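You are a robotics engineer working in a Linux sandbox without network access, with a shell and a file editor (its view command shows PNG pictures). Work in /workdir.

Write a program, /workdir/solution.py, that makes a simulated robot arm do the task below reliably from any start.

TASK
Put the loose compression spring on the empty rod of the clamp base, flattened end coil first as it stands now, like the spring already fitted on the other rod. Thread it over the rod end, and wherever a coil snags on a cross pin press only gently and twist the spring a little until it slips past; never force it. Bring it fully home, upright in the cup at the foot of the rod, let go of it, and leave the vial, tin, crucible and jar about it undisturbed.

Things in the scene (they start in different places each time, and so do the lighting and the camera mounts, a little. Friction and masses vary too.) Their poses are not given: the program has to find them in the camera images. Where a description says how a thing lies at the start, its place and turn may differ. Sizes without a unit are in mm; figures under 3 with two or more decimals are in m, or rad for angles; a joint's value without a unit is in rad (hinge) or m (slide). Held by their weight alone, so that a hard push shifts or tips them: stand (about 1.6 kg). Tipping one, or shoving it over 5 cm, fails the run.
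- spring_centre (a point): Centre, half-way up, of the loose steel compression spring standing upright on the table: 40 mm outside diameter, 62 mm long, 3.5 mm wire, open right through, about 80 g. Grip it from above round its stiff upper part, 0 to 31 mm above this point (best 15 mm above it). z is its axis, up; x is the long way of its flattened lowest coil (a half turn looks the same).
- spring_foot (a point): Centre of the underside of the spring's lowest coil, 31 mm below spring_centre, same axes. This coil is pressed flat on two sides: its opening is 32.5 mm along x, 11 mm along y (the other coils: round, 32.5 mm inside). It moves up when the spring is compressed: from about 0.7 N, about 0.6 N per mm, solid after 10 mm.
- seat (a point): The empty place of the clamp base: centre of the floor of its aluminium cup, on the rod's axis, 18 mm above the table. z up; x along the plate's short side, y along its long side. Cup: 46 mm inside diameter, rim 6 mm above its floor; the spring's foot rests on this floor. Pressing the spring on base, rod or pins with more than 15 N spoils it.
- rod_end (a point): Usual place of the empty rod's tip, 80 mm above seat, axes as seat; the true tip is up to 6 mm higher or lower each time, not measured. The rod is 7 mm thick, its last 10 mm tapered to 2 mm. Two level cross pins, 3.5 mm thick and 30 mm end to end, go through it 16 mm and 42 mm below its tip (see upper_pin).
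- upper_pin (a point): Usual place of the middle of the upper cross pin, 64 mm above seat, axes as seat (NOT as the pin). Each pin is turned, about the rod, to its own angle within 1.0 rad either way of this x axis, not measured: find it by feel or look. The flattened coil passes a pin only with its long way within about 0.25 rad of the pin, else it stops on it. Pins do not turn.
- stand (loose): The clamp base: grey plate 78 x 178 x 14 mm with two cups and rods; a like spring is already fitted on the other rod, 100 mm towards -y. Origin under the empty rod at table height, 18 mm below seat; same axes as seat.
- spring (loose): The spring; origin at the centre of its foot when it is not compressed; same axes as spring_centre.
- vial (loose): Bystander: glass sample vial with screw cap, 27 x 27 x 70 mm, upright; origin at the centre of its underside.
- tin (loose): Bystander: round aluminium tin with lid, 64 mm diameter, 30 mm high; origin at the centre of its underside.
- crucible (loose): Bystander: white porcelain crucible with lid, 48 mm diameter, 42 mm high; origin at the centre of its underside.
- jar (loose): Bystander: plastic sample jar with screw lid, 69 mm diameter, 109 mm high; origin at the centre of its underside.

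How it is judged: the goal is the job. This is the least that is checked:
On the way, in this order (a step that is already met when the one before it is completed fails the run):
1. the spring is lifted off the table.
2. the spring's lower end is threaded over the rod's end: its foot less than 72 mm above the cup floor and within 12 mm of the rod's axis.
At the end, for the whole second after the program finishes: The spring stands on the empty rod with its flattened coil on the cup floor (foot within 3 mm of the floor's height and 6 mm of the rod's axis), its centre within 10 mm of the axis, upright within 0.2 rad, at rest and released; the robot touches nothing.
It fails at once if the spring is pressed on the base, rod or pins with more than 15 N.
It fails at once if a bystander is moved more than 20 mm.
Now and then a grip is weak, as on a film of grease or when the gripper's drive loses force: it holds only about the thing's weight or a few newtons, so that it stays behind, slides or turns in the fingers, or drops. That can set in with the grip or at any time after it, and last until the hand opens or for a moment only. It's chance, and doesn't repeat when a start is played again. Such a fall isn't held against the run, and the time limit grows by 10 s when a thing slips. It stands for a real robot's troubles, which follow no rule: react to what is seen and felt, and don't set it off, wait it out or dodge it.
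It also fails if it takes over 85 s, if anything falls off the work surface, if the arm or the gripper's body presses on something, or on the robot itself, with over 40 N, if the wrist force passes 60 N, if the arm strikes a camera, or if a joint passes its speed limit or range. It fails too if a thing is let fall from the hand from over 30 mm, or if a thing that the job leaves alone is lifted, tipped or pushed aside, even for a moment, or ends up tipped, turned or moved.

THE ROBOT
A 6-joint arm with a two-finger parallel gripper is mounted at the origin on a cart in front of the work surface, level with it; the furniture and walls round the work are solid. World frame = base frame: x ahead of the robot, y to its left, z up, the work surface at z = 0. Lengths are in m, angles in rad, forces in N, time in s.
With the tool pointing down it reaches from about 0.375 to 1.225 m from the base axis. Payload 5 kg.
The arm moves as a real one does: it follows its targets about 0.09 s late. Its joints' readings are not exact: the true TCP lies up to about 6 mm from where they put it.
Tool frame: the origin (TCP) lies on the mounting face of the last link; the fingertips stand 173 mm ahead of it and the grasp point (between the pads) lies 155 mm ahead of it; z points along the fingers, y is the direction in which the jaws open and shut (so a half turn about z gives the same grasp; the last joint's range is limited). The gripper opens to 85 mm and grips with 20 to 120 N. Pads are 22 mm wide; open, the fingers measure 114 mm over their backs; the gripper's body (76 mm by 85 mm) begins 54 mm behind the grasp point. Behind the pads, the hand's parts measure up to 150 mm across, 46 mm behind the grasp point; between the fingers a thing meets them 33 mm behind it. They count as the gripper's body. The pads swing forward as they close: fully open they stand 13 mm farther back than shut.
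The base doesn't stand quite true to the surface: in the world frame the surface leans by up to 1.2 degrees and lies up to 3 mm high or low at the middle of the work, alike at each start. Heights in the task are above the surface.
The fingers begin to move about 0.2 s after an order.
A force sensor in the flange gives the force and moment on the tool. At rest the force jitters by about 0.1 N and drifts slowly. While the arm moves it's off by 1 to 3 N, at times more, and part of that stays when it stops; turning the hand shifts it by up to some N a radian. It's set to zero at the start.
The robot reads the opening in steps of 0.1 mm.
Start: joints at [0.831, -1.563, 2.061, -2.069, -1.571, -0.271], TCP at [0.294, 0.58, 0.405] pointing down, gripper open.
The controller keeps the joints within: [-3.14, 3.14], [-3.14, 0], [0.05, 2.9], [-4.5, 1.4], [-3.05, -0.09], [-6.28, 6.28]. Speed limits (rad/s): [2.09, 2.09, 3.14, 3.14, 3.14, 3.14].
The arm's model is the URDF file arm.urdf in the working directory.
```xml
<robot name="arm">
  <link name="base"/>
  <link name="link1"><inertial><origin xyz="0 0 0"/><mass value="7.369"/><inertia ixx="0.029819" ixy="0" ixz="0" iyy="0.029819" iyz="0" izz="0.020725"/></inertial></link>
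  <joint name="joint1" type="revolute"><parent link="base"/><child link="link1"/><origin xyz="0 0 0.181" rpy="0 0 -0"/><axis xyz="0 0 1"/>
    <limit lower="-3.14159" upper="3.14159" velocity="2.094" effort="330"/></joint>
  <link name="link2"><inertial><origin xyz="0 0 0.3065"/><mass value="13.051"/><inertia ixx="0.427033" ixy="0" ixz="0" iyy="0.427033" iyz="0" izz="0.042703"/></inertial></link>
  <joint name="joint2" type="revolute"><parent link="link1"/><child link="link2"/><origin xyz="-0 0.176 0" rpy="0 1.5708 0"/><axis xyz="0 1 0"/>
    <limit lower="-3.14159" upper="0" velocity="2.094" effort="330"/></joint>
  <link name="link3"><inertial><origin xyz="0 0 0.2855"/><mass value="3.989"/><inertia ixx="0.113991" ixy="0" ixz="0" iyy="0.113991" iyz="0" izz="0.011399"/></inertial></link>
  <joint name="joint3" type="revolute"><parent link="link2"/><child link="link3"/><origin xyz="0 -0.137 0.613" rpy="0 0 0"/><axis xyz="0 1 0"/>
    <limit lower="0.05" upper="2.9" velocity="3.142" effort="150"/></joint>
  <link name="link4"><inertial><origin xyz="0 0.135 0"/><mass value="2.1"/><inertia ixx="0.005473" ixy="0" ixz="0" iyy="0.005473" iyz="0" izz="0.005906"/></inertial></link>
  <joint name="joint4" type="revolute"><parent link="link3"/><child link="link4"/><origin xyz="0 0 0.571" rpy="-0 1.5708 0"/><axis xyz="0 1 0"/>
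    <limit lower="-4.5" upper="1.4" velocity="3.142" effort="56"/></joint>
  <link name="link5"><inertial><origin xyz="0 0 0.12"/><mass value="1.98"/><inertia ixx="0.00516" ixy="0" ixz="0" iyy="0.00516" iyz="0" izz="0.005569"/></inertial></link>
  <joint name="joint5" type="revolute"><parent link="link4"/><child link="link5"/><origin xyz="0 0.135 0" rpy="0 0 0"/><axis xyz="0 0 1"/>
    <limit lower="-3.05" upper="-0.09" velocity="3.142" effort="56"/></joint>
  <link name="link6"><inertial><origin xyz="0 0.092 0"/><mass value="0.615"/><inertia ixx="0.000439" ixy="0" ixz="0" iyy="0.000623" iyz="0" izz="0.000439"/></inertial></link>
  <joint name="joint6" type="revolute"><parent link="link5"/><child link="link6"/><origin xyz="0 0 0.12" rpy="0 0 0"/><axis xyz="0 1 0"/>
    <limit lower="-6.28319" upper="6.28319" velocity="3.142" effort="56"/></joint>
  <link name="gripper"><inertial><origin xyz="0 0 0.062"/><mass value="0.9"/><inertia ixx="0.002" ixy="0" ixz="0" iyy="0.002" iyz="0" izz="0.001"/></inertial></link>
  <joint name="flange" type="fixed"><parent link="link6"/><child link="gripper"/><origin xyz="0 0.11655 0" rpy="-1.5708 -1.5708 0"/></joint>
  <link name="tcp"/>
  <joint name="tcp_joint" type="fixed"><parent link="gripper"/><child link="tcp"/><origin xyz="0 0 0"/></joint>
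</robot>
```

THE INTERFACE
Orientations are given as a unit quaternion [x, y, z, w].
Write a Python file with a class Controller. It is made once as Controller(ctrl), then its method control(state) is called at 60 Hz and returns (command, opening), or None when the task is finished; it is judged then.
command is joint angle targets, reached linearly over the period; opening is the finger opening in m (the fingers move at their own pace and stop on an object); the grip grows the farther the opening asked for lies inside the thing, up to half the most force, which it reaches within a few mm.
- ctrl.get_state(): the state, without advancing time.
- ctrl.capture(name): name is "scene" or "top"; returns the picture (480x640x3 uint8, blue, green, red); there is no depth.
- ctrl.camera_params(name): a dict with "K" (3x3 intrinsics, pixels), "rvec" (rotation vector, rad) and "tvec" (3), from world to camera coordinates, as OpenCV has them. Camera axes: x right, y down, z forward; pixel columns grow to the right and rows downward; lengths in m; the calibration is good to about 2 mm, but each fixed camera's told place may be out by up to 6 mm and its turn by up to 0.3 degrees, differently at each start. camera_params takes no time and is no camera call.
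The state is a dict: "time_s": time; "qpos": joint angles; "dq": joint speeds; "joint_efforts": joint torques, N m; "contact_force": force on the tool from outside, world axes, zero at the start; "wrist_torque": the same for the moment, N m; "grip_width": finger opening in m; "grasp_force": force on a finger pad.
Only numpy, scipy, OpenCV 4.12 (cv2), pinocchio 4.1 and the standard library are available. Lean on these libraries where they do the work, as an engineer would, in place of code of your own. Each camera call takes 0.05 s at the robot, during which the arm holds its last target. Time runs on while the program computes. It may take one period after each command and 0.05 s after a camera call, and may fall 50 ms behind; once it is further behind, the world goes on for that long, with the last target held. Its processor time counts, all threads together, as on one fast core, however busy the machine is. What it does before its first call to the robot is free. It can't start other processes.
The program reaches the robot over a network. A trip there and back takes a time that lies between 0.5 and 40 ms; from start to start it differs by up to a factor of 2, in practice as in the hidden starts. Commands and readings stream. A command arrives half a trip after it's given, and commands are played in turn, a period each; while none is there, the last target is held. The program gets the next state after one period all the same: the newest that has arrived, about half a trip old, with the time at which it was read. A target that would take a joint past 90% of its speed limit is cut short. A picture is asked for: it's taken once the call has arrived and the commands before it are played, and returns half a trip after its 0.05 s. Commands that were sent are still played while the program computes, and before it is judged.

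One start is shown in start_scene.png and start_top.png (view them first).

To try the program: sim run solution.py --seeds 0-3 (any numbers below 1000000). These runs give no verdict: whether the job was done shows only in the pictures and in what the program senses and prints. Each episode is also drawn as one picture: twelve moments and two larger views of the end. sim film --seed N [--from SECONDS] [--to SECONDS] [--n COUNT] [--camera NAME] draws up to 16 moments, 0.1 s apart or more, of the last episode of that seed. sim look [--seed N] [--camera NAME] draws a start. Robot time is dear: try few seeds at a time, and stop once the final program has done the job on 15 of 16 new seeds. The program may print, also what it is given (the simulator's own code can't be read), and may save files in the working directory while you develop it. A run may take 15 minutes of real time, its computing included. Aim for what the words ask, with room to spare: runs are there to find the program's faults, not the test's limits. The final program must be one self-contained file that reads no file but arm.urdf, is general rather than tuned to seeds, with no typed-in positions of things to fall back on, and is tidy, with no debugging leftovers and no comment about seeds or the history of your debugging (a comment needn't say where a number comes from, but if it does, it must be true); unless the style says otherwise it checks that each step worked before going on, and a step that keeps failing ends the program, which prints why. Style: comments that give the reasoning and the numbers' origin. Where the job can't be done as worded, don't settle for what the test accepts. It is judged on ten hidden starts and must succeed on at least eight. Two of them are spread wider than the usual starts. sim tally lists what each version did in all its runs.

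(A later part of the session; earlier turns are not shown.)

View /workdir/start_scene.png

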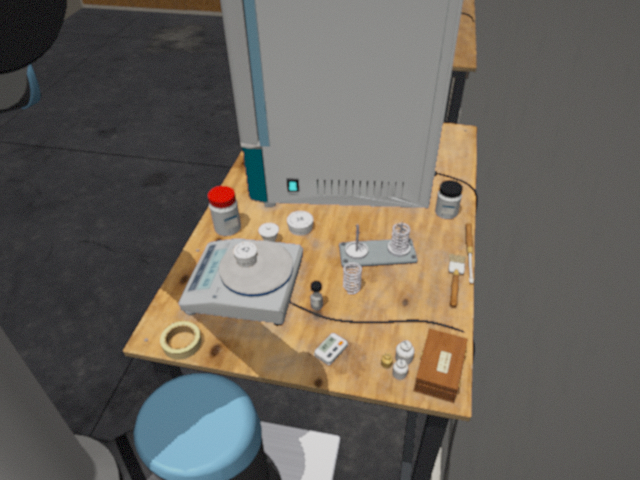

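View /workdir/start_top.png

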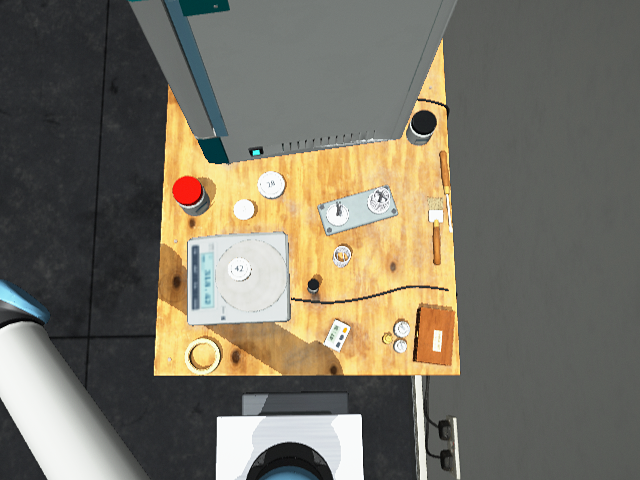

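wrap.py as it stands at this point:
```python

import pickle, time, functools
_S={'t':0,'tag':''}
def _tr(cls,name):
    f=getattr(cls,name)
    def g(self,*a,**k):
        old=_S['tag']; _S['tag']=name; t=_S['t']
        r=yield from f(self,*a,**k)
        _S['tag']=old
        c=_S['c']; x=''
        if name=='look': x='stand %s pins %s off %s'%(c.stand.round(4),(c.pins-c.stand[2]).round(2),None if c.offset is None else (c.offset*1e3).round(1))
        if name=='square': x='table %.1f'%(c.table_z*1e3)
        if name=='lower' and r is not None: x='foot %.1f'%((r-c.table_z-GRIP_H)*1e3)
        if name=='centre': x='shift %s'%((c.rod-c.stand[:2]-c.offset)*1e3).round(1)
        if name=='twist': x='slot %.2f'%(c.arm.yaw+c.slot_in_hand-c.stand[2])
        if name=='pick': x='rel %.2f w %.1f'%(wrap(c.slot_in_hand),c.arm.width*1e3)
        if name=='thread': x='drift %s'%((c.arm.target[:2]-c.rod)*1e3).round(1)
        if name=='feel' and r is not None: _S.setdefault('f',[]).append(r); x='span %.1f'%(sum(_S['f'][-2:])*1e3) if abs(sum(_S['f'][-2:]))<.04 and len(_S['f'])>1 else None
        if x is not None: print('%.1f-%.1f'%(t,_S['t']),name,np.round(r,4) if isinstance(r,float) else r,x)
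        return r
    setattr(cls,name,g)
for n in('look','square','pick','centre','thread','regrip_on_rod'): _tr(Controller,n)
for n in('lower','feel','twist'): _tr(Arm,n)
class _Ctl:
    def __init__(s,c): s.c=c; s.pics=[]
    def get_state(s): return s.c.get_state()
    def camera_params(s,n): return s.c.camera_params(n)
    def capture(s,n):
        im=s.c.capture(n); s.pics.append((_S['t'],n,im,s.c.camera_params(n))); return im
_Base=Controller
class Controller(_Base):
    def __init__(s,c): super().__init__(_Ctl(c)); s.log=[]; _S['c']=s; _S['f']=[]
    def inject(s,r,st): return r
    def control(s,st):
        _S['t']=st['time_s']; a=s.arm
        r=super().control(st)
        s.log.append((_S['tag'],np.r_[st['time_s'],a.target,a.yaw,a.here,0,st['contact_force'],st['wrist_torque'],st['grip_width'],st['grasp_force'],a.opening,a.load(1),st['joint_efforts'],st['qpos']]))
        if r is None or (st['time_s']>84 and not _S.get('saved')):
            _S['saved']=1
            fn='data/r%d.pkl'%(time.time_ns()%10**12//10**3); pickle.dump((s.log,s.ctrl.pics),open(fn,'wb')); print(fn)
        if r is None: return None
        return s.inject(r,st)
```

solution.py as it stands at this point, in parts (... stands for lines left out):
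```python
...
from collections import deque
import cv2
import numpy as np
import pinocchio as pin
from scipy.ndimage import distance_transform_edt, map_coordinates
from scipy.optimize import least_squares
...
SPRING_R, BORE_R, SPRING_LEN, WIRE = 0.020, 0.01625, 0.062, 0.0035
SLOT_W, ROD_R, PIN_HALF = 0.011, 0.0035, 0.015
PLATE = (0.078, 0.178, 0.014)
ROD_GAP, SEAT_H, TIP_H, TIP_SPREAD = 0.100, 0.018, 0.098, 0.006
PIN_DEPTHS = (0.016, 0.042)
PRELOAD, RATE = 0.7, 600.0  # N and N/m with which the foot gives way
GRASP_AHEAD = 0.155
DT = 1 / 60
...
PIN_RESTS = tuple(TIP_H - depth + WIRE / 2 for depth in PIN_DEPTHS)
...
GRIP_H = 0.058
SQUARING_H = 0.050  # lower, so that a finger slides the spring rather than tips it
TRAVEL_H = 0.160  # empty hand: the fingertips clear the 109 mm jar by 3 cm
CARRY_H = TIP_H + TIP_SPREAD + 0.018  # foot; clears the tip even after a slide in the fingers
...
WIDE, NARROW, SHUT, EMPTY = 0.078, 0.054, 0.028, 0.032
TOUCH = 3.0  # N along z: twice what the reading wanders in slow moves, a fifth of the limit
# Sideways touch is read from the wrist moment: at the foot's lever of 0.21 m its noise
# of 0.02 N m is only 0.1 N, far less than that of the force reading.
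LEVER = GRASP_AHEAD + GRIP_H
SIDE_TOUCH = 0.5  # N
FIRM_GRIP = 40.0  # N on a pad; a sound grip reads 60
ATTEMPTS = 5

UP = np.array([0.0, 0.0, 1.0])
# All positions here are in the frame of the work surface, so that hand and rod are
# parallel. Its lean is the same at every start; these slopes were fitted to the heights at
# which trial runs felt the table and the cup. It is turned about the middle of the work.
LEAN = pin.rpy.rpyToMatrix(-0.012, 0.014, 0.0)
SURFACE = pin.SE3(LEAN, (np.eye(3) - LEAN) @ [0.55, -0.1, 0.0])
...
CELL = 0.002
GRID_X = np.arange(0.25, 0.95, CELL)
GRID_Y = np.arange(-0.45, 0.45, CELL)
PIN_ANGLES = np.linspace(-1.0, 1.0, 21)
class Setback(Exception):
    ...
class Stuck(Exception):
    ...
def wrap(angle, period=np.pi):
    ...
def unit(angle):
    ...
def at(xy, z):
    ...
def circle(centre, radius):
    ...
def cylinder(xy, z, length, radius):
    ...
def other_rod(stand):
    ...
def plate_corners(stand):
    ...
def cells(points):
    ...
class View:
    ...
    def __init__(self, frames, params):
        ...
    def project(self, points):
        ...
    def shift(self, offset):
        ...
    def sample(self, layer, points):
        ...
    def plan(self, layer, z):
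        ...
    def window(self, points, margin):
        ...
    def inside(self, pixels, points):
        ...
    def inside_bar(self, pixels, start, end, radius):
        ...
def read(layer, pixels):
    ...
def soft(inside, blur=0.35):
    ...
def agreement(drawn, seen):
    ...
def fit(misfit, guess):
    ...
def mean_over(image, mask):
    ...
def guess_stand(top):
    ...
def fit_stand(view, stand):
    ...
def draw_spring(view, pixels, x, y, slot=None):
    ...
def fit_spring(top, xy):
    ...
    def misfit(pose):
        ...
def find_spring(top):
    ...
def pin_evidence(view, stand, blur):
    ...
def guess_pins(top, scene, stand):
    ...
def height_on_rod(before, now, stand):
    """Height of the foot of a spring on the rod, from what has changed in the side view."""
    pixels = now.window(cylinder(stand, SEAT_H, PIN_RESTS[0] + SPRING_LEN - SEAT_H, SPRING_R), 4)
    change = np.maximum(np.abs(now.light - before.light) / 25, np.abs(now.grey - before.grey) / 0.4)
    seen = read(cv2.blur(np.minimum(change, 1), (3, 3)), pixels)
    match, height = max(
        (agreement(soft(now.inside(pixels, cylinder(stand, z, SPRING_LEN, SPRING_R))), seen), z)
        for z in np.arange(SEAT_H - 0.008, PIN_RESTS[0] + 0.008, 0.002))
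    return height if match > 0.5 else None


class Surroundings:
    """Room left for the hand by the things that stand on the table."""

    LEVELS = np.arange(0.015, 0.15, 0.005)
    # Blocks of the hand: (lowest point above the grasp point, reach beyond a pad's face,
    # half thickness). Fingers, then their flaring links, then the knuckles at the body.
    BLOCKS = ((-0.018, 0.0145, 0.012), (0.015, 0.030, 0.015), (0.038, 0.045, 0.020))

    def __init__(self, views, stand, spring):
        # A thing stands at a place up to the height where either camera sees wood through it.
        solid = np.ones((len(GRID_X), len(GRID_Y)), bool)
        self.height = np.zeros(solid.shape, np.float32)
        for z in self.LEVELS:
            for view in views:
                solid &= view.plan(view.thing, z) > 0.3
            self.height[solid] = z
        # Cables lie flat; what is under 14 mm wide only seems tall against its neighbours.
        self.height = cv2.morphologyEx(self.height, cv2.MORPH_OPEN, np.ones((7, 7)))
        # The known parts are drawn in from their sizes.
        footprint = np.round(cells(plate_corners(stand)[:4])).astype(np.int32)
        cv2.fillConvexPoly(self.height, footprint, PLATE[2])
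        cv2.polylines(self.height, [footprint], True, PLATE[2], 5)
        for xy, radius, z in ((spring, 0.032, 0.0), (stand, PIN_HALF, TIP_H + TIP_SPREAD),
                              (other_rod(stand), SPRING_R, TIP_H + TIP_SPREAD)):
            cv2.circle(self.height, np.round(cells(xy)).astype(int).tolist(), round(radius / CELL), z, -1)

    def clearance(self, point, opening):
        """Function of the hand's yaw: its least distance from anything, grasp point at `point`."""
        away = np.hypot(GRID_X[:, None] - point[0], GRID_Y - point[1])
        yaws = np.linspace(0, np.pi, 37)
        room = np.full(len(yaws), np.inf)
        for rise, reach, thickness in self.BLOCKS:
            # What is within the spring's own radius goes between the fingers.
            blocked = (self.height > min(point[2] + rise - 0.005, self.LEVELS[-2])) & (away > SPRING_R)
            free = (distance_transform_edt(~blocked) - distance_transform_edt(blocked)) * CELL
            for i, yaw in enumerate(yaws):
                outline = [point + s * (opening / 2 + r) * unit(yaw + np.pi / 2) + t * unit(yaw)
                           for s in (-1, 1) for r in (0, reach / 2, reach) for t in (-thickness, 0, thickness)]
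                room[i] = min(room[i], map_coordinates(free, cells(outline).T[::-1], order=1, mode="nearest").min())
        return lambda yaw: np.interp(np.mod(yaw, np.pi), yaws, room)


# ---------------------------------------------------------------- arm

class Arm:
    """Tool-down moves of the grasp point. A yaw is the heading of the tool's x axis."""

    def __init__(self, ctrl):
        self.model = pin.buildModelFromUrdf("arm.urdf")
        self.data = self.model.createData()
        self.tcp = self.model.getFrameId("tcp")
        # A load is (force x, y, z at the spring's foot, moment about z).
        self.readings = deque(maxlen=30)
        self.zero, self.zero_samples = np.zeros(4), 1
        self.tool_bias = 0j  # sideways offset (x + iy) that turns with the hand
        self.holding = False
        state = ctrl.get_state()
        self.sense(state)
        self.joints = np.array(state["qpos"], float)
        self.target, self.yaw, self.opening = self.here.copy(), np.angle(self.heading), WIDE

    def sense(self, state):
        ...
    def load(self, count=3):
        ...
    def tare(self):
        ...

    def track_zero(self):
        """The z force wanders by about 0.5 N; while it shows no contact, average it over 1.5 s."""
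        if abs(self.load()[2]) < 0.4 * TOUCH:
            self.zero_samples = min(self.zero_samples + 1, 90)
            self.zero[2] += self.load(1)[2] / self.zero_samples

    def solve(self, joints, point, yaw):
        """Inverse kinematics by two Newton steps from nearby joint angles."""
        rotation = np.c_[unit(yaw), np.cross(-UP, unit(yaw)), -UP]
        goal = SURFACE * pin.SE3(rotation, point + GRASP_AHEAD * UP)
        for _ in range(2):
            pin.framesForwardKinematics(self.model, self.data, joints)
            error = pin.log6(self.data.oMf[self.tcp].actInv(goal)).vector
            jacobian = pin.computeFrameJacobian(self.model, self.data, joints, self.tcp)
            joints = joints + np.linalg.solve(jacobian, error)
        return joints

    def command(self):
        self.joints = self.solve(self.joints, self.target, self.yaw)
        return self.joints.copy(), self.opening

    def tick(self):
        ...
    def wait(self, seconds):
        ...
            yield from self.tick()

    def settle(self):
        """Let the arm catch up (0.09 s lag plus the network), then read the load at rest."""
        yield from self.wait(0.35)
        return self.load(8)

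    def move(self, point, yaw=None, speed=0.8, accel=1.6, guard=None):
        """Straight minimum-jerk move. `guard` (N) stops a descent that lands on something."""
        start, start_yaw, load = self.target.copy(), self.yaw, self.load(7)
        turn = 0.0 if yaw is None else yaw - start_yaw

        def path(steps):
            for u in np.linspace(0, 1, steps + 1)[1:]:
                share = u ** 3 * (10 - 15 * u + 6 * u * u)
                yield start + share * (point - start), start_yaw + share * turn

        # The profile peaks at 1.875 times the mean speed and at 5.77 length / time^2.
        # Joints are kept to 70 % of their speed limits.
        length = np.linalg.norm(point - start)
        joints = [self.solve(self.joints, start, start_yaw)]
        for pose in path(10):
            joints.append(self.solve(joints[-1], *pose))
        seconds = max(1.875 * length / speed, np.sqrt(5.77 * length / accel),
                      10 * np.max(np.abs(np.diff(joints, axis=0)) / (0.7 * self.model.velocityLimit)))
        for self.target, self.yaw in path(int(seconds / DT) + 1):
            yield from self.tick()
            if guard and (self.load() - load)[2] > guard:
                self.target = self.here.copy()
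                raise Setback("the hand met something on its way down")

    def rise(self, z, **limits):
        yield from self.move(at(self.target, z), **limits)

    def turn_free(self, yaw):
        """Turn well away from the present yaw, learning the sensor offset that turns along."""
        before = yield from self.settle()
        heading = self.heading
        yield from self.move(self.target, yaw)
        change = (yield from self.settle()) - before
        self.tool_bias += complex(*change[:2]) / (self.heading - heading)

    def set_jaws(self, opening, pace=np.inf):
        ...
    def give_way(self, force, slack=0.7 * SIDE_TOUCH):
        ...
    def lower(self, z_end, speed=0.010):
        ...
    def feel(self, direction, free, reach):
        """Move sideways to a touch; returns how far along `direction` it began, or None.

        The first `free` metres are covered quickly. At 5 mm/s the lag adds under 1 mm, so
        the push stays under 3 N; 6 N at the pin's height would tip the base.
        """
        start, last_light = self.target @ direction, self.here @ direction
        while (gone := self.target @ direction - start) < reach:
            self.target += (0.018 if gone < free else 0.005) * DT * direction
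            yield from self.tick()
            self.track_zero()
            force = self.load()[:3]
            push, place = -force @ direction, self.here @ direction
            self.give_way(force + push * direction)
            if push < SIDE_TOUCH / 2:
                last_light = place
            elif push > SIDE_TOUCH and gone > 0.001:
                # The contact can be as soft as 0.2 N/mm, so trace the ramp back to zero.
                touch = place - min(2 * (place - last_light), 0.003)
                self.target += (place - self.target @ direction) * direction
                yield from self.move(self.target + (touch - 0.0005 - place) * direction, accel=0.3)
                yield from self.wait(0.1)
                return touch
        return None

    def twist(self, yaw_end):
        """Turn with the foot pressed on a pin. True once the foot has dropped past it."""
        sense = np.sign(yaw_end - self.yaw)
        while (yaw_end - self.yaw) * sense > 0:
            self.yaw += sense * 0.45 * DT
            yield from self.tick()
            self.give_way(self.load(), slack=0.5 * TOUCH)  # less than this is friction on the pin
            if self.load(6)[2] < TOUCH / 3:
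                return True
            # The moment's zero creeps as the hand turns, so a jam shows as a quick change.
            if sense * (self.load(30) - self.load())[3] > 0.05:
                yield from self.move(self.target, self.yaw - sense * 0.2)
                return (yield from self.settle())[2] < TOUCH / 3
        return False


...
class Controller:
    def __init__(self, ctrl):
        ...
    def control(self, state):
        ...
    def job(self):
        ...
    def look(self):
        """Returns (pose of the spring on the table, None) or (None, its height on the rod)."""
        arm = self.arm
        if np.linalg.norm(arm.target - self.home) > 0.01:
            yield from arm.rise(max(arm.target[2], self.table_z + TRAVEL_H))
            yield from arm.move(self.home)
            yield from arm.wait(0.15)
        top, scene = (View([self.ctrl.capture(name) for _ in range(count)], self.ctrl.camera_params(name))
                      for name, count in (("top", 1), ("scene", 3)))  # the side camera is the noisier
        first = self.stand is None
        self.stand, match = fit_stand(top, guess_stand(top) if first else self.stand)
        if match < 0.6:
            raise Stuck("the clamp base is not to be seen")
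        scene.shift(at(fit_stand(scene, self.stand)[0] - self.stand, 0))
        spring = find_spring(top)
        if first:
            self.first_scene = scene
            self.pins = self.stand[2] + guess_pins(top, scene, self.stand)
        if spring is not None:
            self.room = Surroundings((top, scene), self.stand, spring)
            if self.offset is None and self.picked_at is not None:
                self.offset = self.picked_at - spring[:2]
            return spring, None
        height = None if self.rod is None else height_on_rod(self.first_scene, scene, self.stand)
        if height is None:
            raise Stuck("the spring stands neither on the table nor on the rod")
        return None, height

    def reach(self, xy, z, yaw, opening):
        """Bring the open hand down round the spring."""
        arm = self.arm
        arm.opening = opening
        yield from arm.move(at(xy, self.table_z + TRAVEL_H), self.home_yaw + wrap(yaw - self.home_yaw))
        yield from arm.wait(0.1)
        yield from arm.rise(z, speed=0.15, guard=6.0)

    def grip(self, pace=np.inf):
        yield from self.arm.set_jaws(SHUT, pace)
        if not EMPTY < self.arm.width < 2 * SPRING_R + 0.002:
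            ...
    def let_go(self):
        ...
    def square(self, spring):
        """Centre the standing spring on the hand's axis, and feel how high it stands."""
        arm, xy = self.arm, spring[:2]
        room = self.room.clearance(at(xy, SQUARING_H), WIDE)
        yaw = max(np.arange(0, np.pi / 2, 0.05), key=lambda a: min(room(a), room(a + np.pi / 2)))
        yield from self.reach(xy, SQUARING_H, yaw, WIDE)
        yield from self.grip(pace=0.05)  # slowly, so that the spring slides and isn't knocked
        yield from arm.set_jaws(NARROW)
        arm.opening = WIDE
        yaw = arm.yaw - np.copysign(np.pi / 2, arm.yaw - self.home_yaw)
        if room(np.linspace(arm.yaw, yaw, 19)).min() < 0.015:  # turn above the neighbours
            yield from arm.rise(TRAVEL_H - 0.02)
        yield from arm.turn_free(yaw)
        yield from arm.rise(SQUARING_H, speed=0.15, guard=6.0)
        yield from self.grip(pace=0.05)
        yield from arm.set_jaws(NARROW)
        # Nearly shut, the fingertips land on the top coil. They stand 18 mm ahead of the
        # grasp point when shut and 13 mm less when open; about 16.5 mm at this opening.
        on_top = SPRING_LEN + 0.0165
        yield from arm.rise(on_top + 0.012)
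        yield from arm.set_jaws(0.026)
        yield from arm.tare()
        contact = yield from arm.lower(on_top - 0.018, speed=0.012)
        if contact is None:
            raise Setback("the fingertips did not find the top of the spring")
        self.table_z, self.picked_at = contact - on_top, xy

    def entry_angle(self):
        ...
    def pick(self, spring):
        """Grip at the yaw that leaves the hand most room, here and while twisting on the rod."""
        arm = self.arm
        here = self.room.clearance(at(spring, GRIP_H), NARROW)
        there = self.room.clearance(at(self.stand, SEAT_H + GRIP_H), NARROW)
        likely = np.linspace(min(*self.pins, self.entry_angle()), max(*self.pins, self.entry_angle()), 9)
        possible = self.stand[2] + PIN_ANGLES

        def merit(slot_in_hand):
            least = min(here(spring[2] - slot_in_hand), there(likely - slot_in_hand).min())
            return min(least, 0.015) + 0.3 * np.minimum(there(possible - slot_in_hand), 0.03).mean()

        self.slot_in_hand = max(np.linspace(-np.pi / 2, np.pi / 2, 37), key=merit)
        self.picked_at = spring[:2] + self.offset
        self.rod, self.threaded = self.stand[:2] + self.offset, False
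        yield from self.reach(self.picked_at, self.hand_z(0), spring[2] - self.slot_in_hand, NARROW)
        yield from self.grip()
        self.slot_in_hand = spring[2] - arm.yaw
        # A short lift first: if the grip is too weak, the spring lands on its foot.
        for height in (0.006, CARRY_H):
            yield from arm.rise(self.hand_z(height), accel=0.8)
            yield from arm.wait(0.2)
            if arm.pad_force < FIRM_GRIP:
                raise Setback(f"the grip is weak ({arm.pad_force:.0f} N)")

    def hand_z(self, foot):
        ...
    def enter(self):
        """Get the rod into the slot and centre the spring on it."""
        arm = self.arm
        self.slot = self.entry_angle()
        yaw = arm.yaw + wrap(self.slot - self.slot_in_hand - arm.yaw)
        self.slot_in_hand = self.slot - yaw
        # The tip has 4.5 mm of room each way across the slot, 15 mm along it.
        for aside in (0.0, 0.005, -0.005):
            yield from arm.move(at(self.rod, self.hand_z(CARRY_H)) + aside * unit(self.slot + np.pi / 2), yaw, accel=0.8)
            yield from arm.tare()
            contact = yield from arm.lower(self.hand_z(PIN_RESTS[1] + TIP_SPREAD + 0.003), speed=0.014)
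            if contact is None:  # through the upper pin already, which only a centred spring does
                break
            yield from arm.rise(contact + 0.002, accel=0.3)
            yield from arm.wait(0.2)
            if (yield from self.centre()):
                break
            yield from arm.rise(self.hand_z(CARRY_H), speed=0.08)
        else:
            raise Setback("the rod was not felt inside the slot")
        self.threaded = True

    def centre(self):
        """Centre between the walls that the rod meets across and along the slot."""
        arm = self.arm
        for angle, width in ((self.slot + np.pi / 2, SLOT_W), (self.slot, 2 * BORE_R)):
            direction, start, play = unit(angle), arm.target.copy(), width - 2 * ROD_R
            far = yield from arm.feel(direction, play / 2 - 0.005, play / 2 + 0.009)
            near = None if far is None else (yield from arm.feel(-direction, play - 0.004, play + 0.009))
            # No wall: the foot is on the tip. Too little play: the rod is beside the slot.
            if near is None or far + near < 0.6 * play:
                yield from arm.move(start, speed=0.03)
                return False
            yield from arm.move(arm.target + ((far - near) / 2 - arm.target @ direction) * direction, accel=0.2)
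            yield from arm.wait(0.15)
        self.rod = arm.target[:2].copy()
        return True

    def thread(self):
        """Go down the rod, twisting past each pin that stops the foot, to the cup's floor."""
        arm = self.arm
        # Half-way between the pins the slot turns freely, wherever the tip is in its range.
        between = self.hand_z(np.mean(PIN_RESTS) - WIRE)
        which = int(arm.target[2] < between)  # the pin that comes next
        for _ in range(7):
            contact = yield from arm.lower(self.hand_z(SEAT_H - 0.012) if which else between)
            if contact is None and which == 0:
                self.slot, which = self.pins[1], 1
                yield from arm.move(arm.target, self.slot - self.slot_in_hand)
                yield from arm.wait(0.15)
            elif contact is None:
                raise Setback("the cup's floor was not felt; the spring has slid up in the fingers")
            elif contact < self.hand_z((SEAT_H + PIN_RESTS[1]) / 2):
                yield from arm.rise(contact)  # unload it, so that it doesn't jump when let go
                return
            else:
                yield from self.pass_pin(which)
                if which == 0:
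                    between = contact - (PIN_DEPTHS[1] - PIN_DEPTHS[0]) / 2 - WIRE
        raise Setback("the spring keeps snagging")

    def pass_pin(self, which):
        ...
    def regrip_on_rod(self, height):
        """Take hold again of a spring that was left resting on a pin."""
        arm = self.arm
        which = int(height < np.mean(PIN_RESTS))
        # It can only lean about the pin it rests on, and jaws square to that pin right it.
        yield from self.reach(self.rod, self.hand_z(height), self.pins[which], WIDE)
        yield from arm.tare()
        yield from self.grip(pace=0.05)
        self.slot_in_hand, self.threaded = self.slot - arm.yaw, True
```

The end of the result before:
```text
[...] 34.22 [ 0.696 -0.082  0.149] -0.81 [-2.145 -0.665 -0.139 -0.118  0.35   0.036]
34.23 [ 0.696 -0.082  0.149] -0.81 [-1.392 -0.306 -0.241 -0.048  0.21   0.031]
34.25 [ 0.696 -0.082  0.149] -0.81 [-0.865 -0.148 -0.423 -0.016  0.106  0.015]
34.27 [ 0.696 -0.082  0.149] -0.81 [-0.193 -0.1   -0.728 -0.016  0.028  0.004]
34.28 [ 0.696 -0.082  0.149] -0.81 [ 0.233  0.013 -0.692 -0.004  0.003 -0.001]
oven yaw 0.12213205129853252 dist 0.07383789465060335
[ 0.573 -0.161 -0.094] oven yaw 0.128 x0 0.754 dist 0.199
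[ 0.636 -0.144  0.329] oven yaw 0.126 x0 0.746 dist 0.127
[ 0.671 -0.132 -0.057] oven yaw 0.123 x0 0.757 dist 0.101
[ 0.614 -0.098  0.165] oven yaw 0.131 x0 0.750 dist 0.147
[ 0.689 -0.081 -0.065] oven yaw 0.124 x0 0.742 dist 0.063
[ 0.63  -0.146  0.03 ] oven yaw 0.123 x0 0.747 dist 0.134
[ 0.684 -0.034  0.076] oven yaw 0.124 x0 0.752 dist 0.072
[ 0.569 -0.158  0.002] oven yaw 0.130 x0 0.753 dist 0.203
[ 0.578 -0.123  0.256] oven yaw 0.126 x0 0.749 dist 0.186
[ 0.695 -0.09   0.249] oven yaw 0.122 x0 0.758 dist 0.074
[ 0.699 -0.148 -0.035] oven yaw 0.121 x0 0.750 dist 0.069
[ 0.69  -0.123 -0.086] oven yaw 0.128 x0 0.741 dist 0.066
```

```bash
cd /workdir; python3 - <<'E'
s=open('solution.py').read()
def rep(a,b):
    global s
    assert s.count(a)==1,a
    s=s.replace(a,b)
rep('''ATTEMPTS = 5
''','''# The hand's knuckles sweep 75 mm round the rod. With a wall nearer than NEAR_WALL the hand
# holds the spring pitched away from it, which gains 7 mm at the knuckles, more above.
NEAR_WALL, PITCH = 0.085, 0.16
ATTEMPTS = 5
''')
rep('''    def clearance(self, point, opening):''','''    def from_wall(self, xy):
        """Vector to xy from the nearest thing that is taller than the hand's knuckles."""
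        rows, cols = np.nonzero(self.height >= self.LEVELS[-2])
        gaps = np.r_[xy[:2] - np.c_[GRID_X[rows], GRID_Y[cols]], [[1.0, 0.0]]]
        return at(gaps[np.linalg.norm(gaps, axis=1).argmin()], 0)

    def clearance(self, point, opening):''')
rep('''    """Tool-down moves of the grasp point. A yaw is the heading of the tool's x axis."""''',
'''    """Moves of the grasp point, with the tool pointing down.

    Yaw is the heading of the tool's x axis; pitch leans the wrist that way, about the jaws' axis.
    """''')
rep('''        self.target, self.yaw, self.opening = self.here.copy(), np.angle(self.heading), WIDE
''','''        self.target, self.yaw, self.pitch = self.here.copy(), np.angle(self.heading), 0.0
        self.opening = WIDE
''')
rep('''    def solve(self, joints, point, yaw):''','''    def solve(self, joints, point, yaw, pitch):''')
rep('''        rotation = np.c_[unit(yaw), np.cross(-UP, unit(yaw)), -UP]
        goal = SURFACE * pin.SE3(rotation, point + GRASP_AHEAD * UP)
''','''        rotation = pin.rpy.rpyToMatrix(np.pi, pitch, yaw)
        goal = SURFACE * pin.SE3(rotation, point - GRASP_AHEAD * rotation[:, 2])
''')
rep("self.solve(self.joints, self.target, self.yaw)","self.solve(self.joints, self.target, self.yaw, self.pitch)")
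rep("def move(self, point, yaw=None, speed","def move(self, point, yaw=None, pitch=None, speed")
rep('''        start, start_yaw, load = self.target.copy(), self.yaw, self.load(7)
        turn = 0.0 if yaw is None else yaw - start_yaw
''','''        start, start_yaw, start_pitch, load = self.target.copy(), self.yaw, self.pitch, self.load(7)
        turn = 0.0 if yaw is None else yaw - start_yaw
        nod = 0.0 if pitch is None else pitch - start_pitch
''')
rep("start_yaw + share * turn\n","start_yaw + share * turn, start_pitch + share * nod\n")
rep("[self.solve(self.joints, start, start_yaw)]","[self.solve(self.joints, start, start_yaw, start_pitch)]")
rep("for self.target, self.yaw in path","for self.target, self.yaw, self.pitch in path")
rep("[3] > 0.05:","[3] > 0.08:")
rep("yield from arm.move(self.home)","yield from arm.move(self.home, pitch=0.0)")
rep('''    def reach(self, xy, z, yaw, opening):
        """Bring the open hand down round the spring."""
        arm = self.arm
        arm.opening = opening
        yield from arm.move(at(xy, self.table_z + TRAVEL_H), self.home_yaw + wrap(yaw - self.home_yaw))
''','''    def handy(self, yaw):
        """Of the yaws that give the same grasp, the one that keeps the last joint mid-range."""
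        return self.home_yaw + wrap(yaw - self.home_yaw)

    def pitch_at_rod(self, yaw):
        away = self.room.from_wall(self.stand)
        return np.copysign(PITCH, away @ unit(yaw)) if np.linalg.norm(away) < NEAR_WALL else 0.0

    def reach(self, xy, z, yaw, pitch, opening):
        """Bring the open hand down round the spring."""
        arm = self.arm
        arm.opening = opening
        yield from arm.move(at(xy, max(self.table_z + TRAVEL_H, z + 0.04)), yaw, pitch)
''')
rep("self.reach(xy, SQUARING_H, yaw, WIDE)","self.reach(xy, SQUARING_H, self.handy(yaw), 0.0, WIDE)")
rep('''        self.slot_in_hand = max(np.linspace(-np.pi / 2, np.pi / 2, 37), key=merit)
''','''        best = max(np.linspace(-np.pi / 2, np.pi / 2, 37), key=merit)
        yaw = self.handy(spring[2] - best)
        # The slot is the same after a half turn, so carry it round the short way.
        self.slot = self.entry_angle()
        self.slot_in_hand = self.slot - yaw - wrap(self.slot - spring[2])
''')
rep('''        yield from self.reach(self.picked_at, self.hand_z(0), spring[2] - self.slot_in_hand, NARROW)
        yield from self.grip()
        self.slot_in_hand = spring[2] - arm.yaw
''','''        pitch = self.pitch_at_rod(likely.mean() - self.slot_in_hand)
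        yield from self.reach(self.picked_at, self.hand_z(0), yaw, pitch, NARROW)
        yield from self.grip()
''')
rep('''        self.slot = self.entry_angle()
        yaw = arm.yaw + wrap(self.slot - self.slot_in_hand - arm.yaw)
        self.slot_in_hand = self.slot - yaw
''','')
rep('''            yield from arm.move(at(self.rod, self.hand_z(CARRY_H)) + aside * unit(self.slot + np.pi / 2), yaw, accel=0.8)
''','''            above = at(self.rod, self.hand_z(CARRY_H)) + aside * unit(self.slot + np.pi / 2)
            yield from arm.move(above, self.slot - self.slot_in_hand, accel=0.8)
''')
a=s.index("    def centre(self)"); b=s.index("    def thread(self)")
s=s[:a]+'''    def centre(self):
        """Centre on the rod by feeling for the slot's walls. False if the rod is not in it."""
        arm = self.arm
        start, across, play = arm.target.copy(), unit(self.slot + np.pi / 2), SLOT_W - 2 * ROD_R
        left = yield from arm.feel(across, 0.0, play + 0.007)
        right = None if left is None else (yield from arm.feel(-across, 0.0, play + 0.009))
        # No wall: the foot is on the tip. Too little play: the rod is beside the slot.
        if right is not None and left + right > 0.6 * play:
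            yield from arm.slide_to(across, (left - right) / 2)
            # The slot's length is known, so one end will do: the one away from any wall.
            along = unit(self.slot) * np.copysign(1, self.room.from_wall(self.stand) @ unit(self.slot))
            middle, half_play = arm.target.copy(), BORE_R - ROD_R
            end = yield from arm.feel(along, half_play - 0.006, half_play + 0.009)
            if end is not None and end - middle @ along > half_play - 0.007:
                arm.target += (middle - arm.target) @ across * across * 0  # placeholder
                yield from arm.slide_to(along, end - half_play)
                self.rod = arm.target[:2].copy()
                return True
        yield from arm.move(start, speed=0.03)
        return False

'''.replace("                arm.target += (middle - arm.target) @ across * across * 0  # placeholder\n","")+s[b:]
rep('''    def turn_free(self, yaw):''','''    def slide_to(self, direction, place):
        """Move along `direction`, gently enough that the hand's inertia doesn't read as a touch."""
        yield from self.move(self.target + (place - self.target @ direction) * direction, accel=0.25)
        yield from self.wait(0.12)

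    def turn_free(self, yaw):''')
rep('''                yield from self.move(self.target + (touch - 0.0005 - place) * direction, accel=0.3)
                yield from self.wait(0.1)
''','''                yield from self.slide_to(direction, touch - 0.0005)
''')
rep('''        yield from self.reach(self.rod, self.hand_z(height), self.pins[which], WIDE)
''','''        yaw = self.handy(self.pins[which])
        yield from self.reach(self.rod, self.hand_z(height), yaw, self.pitch_at_rod(yaw), NARROW + 0.008)
''')
open('solution.py','w').write(s)
w=open('wrap.py').read()
w=w.replace("'rel %.2f w %.1f'%(wrap(c.slot_in_hand),","'pitch %.2f rel %.2f w %.1f'%(c.arm.pitch,wrap(c.slot_in_hand),")
w=w.replace("        r=super().control(st)\n","        r=super().control(st)\n        if a.holding and a.pad_force<40 and not _S.get('weak'): print('%.1f WEAK %.1f'%(st['time_s'],a.pad_force))\n        _S['weak']=a.holding and a.pad_force<40\n")
open('wrap.py','w').write(w)
E
cat > t4.py <<'E'
import pickle,glob,sys; from solution import *
T=[]
for fn in sorted(glob.glob('data/r*.pkl')):
    log,p=pickle.load(open(fn,'rb'))
    top=View([p[0][2]],p[0][3]); s,_=fit_stand(top,guess_stand(top))
    a=View([x[2] for x in p[1:4]],p[1][3]); b=View([x[2] for x in p[-3:]],p[1][3])
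    a.shift(at(fit_stand(a,s)[0]-s,0)); b.shift(at(fit_stand(b,s)[0]-s,0))
    change = np.maximum(np.abs(b.light - a.light) / 25, np.abs(b.grey - a.grey) / 0.4)
    c=b.project(at(s,.05)).astype(int)-25
    im=np.vstack([cv2.resize(x[c[1]:c[1]+50,c[0]:c[0]+50],None,fx=5,fy=5) for x in (b.light,np.minimum(change,1)*255)]).astype('uint8'); im=cv2.cvtColor(im,8)
    for q in b.project(cylinder(s,SEAT_H,SPRING_LEN,SPRING_R)):
        for o in(0,250): cv2.circle(im,tuple(((q-c+.5)*5+[0,o]).astype(int).tolist()),1,(0,0,255))
    T.append(im); print(fn,height_on_rod(a,b,s), Surroundings((top,a),s,find_spring(top)).from_wall(s))
cv2.imwrite('z.png',np.hstack(T))
E
python3 t4.py; cat solution.py wrap.py > dbg.py; time sim run dbg.py --seeds 4,10,11,12
```

View /workdir/z.png

```text
data/r138214585.pkl 0.016 [-0.12401079 -0.02395241  0.        ]
data/r154278281.pkl 0.013999999999999999 [-0.06397511 -0.00090172  0.        ]
data/r160959245.pkl 0.013999999999999999 [ 0.10086633 -0.15590376  0.        ]
data/r707977149.pkl 0.013999999999999999 [-0.06397511 -0.00090172  0.        ]
data/r731742659.pkl 0.011999999999999999 [-0.0712058  -0.00162152  0.        ]
data/r737863712.pkl 0.016 [-0.0986429  -0.00163302  0.        ]
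data/r738486764.pkl 0.013999999999999999 [-0.05883678 -0.01337579  0.        ]
seed 4: ran (47.39 s, 1.3 s of it while the program computed)
  peaks (forces smoothed over 0.04 s; joint_speed as a share of its limit): {'wrist_N': 3.36, 'joint_speed': 0.73}
  printed:
    0.0-0.0 look (array([ 0.52721352, -0.14748269,  2.70535284]), None) stand [ 0.6892 -0.0814 -0.0647] pins [-0.2  0.6] off None
    10.8-12.5 lower 0.0798 foot 21.8
    0.0-12.5 square None table 1.3
    12.5-15.3 look (array([ 0.51938173, -0.14970229,  2.71071138]), None) stand [ 0.6892 -0.0814 -0.0649] pins [-0.2  0.6] off [7.8 2.2]
    15.3-21.7 pick None pitch -0.16 rel 0.00 w 36.5
    23.2-26.6 lower 0.1433 foot 84.0
    28.4-29.6 feel 0.2717 span 3.9
    27.1-32.5 centre True shift [-0.6  2.2]
    32.5-33.4 lower 0.145 foot 85.7
    33.4-34.2 twist True slot -0.00
    34.3-35.5 lower None 
    36.3-42.2 lower 0.0783 foot 19.0
    32.5-42.4 thread None drift [0.1 0.4]
    42.8-45.3 look (None, np.float64(0.013999999999999999)) stand [ 0.6892 -0.0814 -0.065 ] pins [-0.07  0.6 ] off [7.8 2.2]
    Done: the spring stands in the cup.
    data/r133409429.pkl
seed 10: ran (47.38 s, 1.89 s of it while the program computed)
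  peaks (forces smoothed over 0.04 s; joint_speed as a share of its limit): {'wrist_N': 3.14, 'joint_speed': 0.73}
  printed:
    0.0-0.0 look (array([ 0.54746017, -0.12349119,  0.16503915]), None) stand [ 0.6991 -0.1481 -0.0346] pins [-0.8  0.4] off None
    11.1-12.8 lower 0.0805 foot 22.5
    0.0-12.8 square None table 2.0
    12.8-15.4 look (array([ 0.54650741, -0.1248762 ,  0.17934945]), None) stand [ 0.6991 -0.1481 -0.0346] pins [-0.8  0.4] off [1.  1.4]
    15.4-21.8 pick None pitch -0.16 rel -0.35 w 36.5
    23.2-26.8 lower 0.1432 foot 83.1
    28.4-29.5 feel -0.055 span 4.0
    27.3-32.6 centre True shift [-0.2  1.3]
    32.6-33.6 lower 0.1438 foot 83.8
    33.6-34.0 twist True slot -0.43
    34.1-35.3 lower None 
    36.3-42.0 lower 0.0779 foot 17.9
    32.6-42.2 thread None drift [ 0.8 -2.3]
    42.6-45.4 look (None, np.float64(0.009999999999999998)) stand [ 0.6991 -0.1481 -0.0346] pins [-0.5  0.4] off [1.  1.4]
    Done: the spring stands in the cup.
    data/r131549121.pkl
seed 11: ran (51.29 s, 1.77 s of it while the program computed)
  peaks (forces smoothed over 0.04 s; joint_speed as a share of its limit): {'wrist_N': 4.02, 'joint_speed': 0.73}
  printed:
    0.0-0.0 look (array([ 0.39410903, -0.22524661,  0.3554653 ]), None) stand [ 0.69   -0.1229 -0.0856] pins [ 0.9 -0.9] off None
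    11.6-13.4 lower 0.0789 foot 20.9
    0.0-13.4 square None table 0.4
    13.4-16.9 look (array([ 0.38488166, -0.22853902,  0.31131957]), None) stand [ 0.69   -0.1229 -0.0858] pins [ 0.9 -0.9] off [9.2 3.3]
    16.9-24.4 pick None pitch -0.16 rel -0.26 w 36.7
    26.3-30.2 lower 0.1372 foot 78.8
    32.0-33.1 feel 0.2977 span 4.1
    30.7-36.1 centre True shift [-0.8  2.5]
    36.1-37.3 lower 0.1362 foot 77.8
    37.3-37.8 twist True slot 0.59
    37.9-39.1 lower None 
    40.6-46.0 lower 0.0751 foot 16.7
    36.1-46.1 thread None drift [0.4 2.8]
    46.5-49.1 look (None, np.float64(0.011999999999999999)) stand [ 0.69   -0.1229 -0.0857] pins [ 0.66 -0.9 ] off [9.2 3.3]
    Done: the spring stands in the cup.
    data/r126525280.pkl
seed 12: ran (50.13 s, 1.4 s of it while the program computed)
  peaks (forces smoothed over 0.04 s; joint_speed as a share of its limit): {'wrist_N': 3.41, 'joint_speed': 0.72}
  printed:
    0.0-0.0 look (array([ 0.39705045, -0.19177839,  0.08587645]), None) stand [ 0.6864 -0.0119 -0.0241] pins [-0.6  0.3] off None
    11.5-13.2 lower 0.0796 foot 21.6
    0.0-13.2 square None table 1.1
    13.2-16.7 look (array([ 0.39527868, -0.19028959,  0.07716396]), None) stand [ 0.6864 -0.0119 -0.024 ] pins [-0.6  0.3] off [ 1.8 -1.5]
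    16.7-23.8 pick None pitch -0.16 rel -0.26 w 36.6
    25.8-29.4 lower 0.1402 foot 81.2
    31.2-32.4 feel -0.0389 span 4.1
    29.9-35.9 centre True shift [-2.7  3.6]
    35.9-36.9 lower 0.1408 foot 81.7
    36.9-37.4 twist True slot -0.28
    37.5-38.8 lower None 
    39.5-45.1 lower 0.0764 foot 17.3
    35.9-45.2 thread None drift [ 0.6 -0.7]
    45.7-48.1 look (None, np.float64(0.016)) stand [ 0.6864 -0.0119 -0.0243] pins [-0.35  0.3 ] off [ 1.8 -1.5]
    Done: the spring stands in the cup.
    data/r133780097.pkl
seed 4 drawn, picture: /workdir/pics/film_26_4.png
seed 10 drawn, picture: /workdir/pics/film_26_10.png
seed 11 drawn, picture: /workdir/pics/film_26_11.png
seed 12 drawn, picture: /workdir/pics/film_26_12.png
4 run

real	3m6.933s
user	0m0.036s
sys	0m0.009s
```

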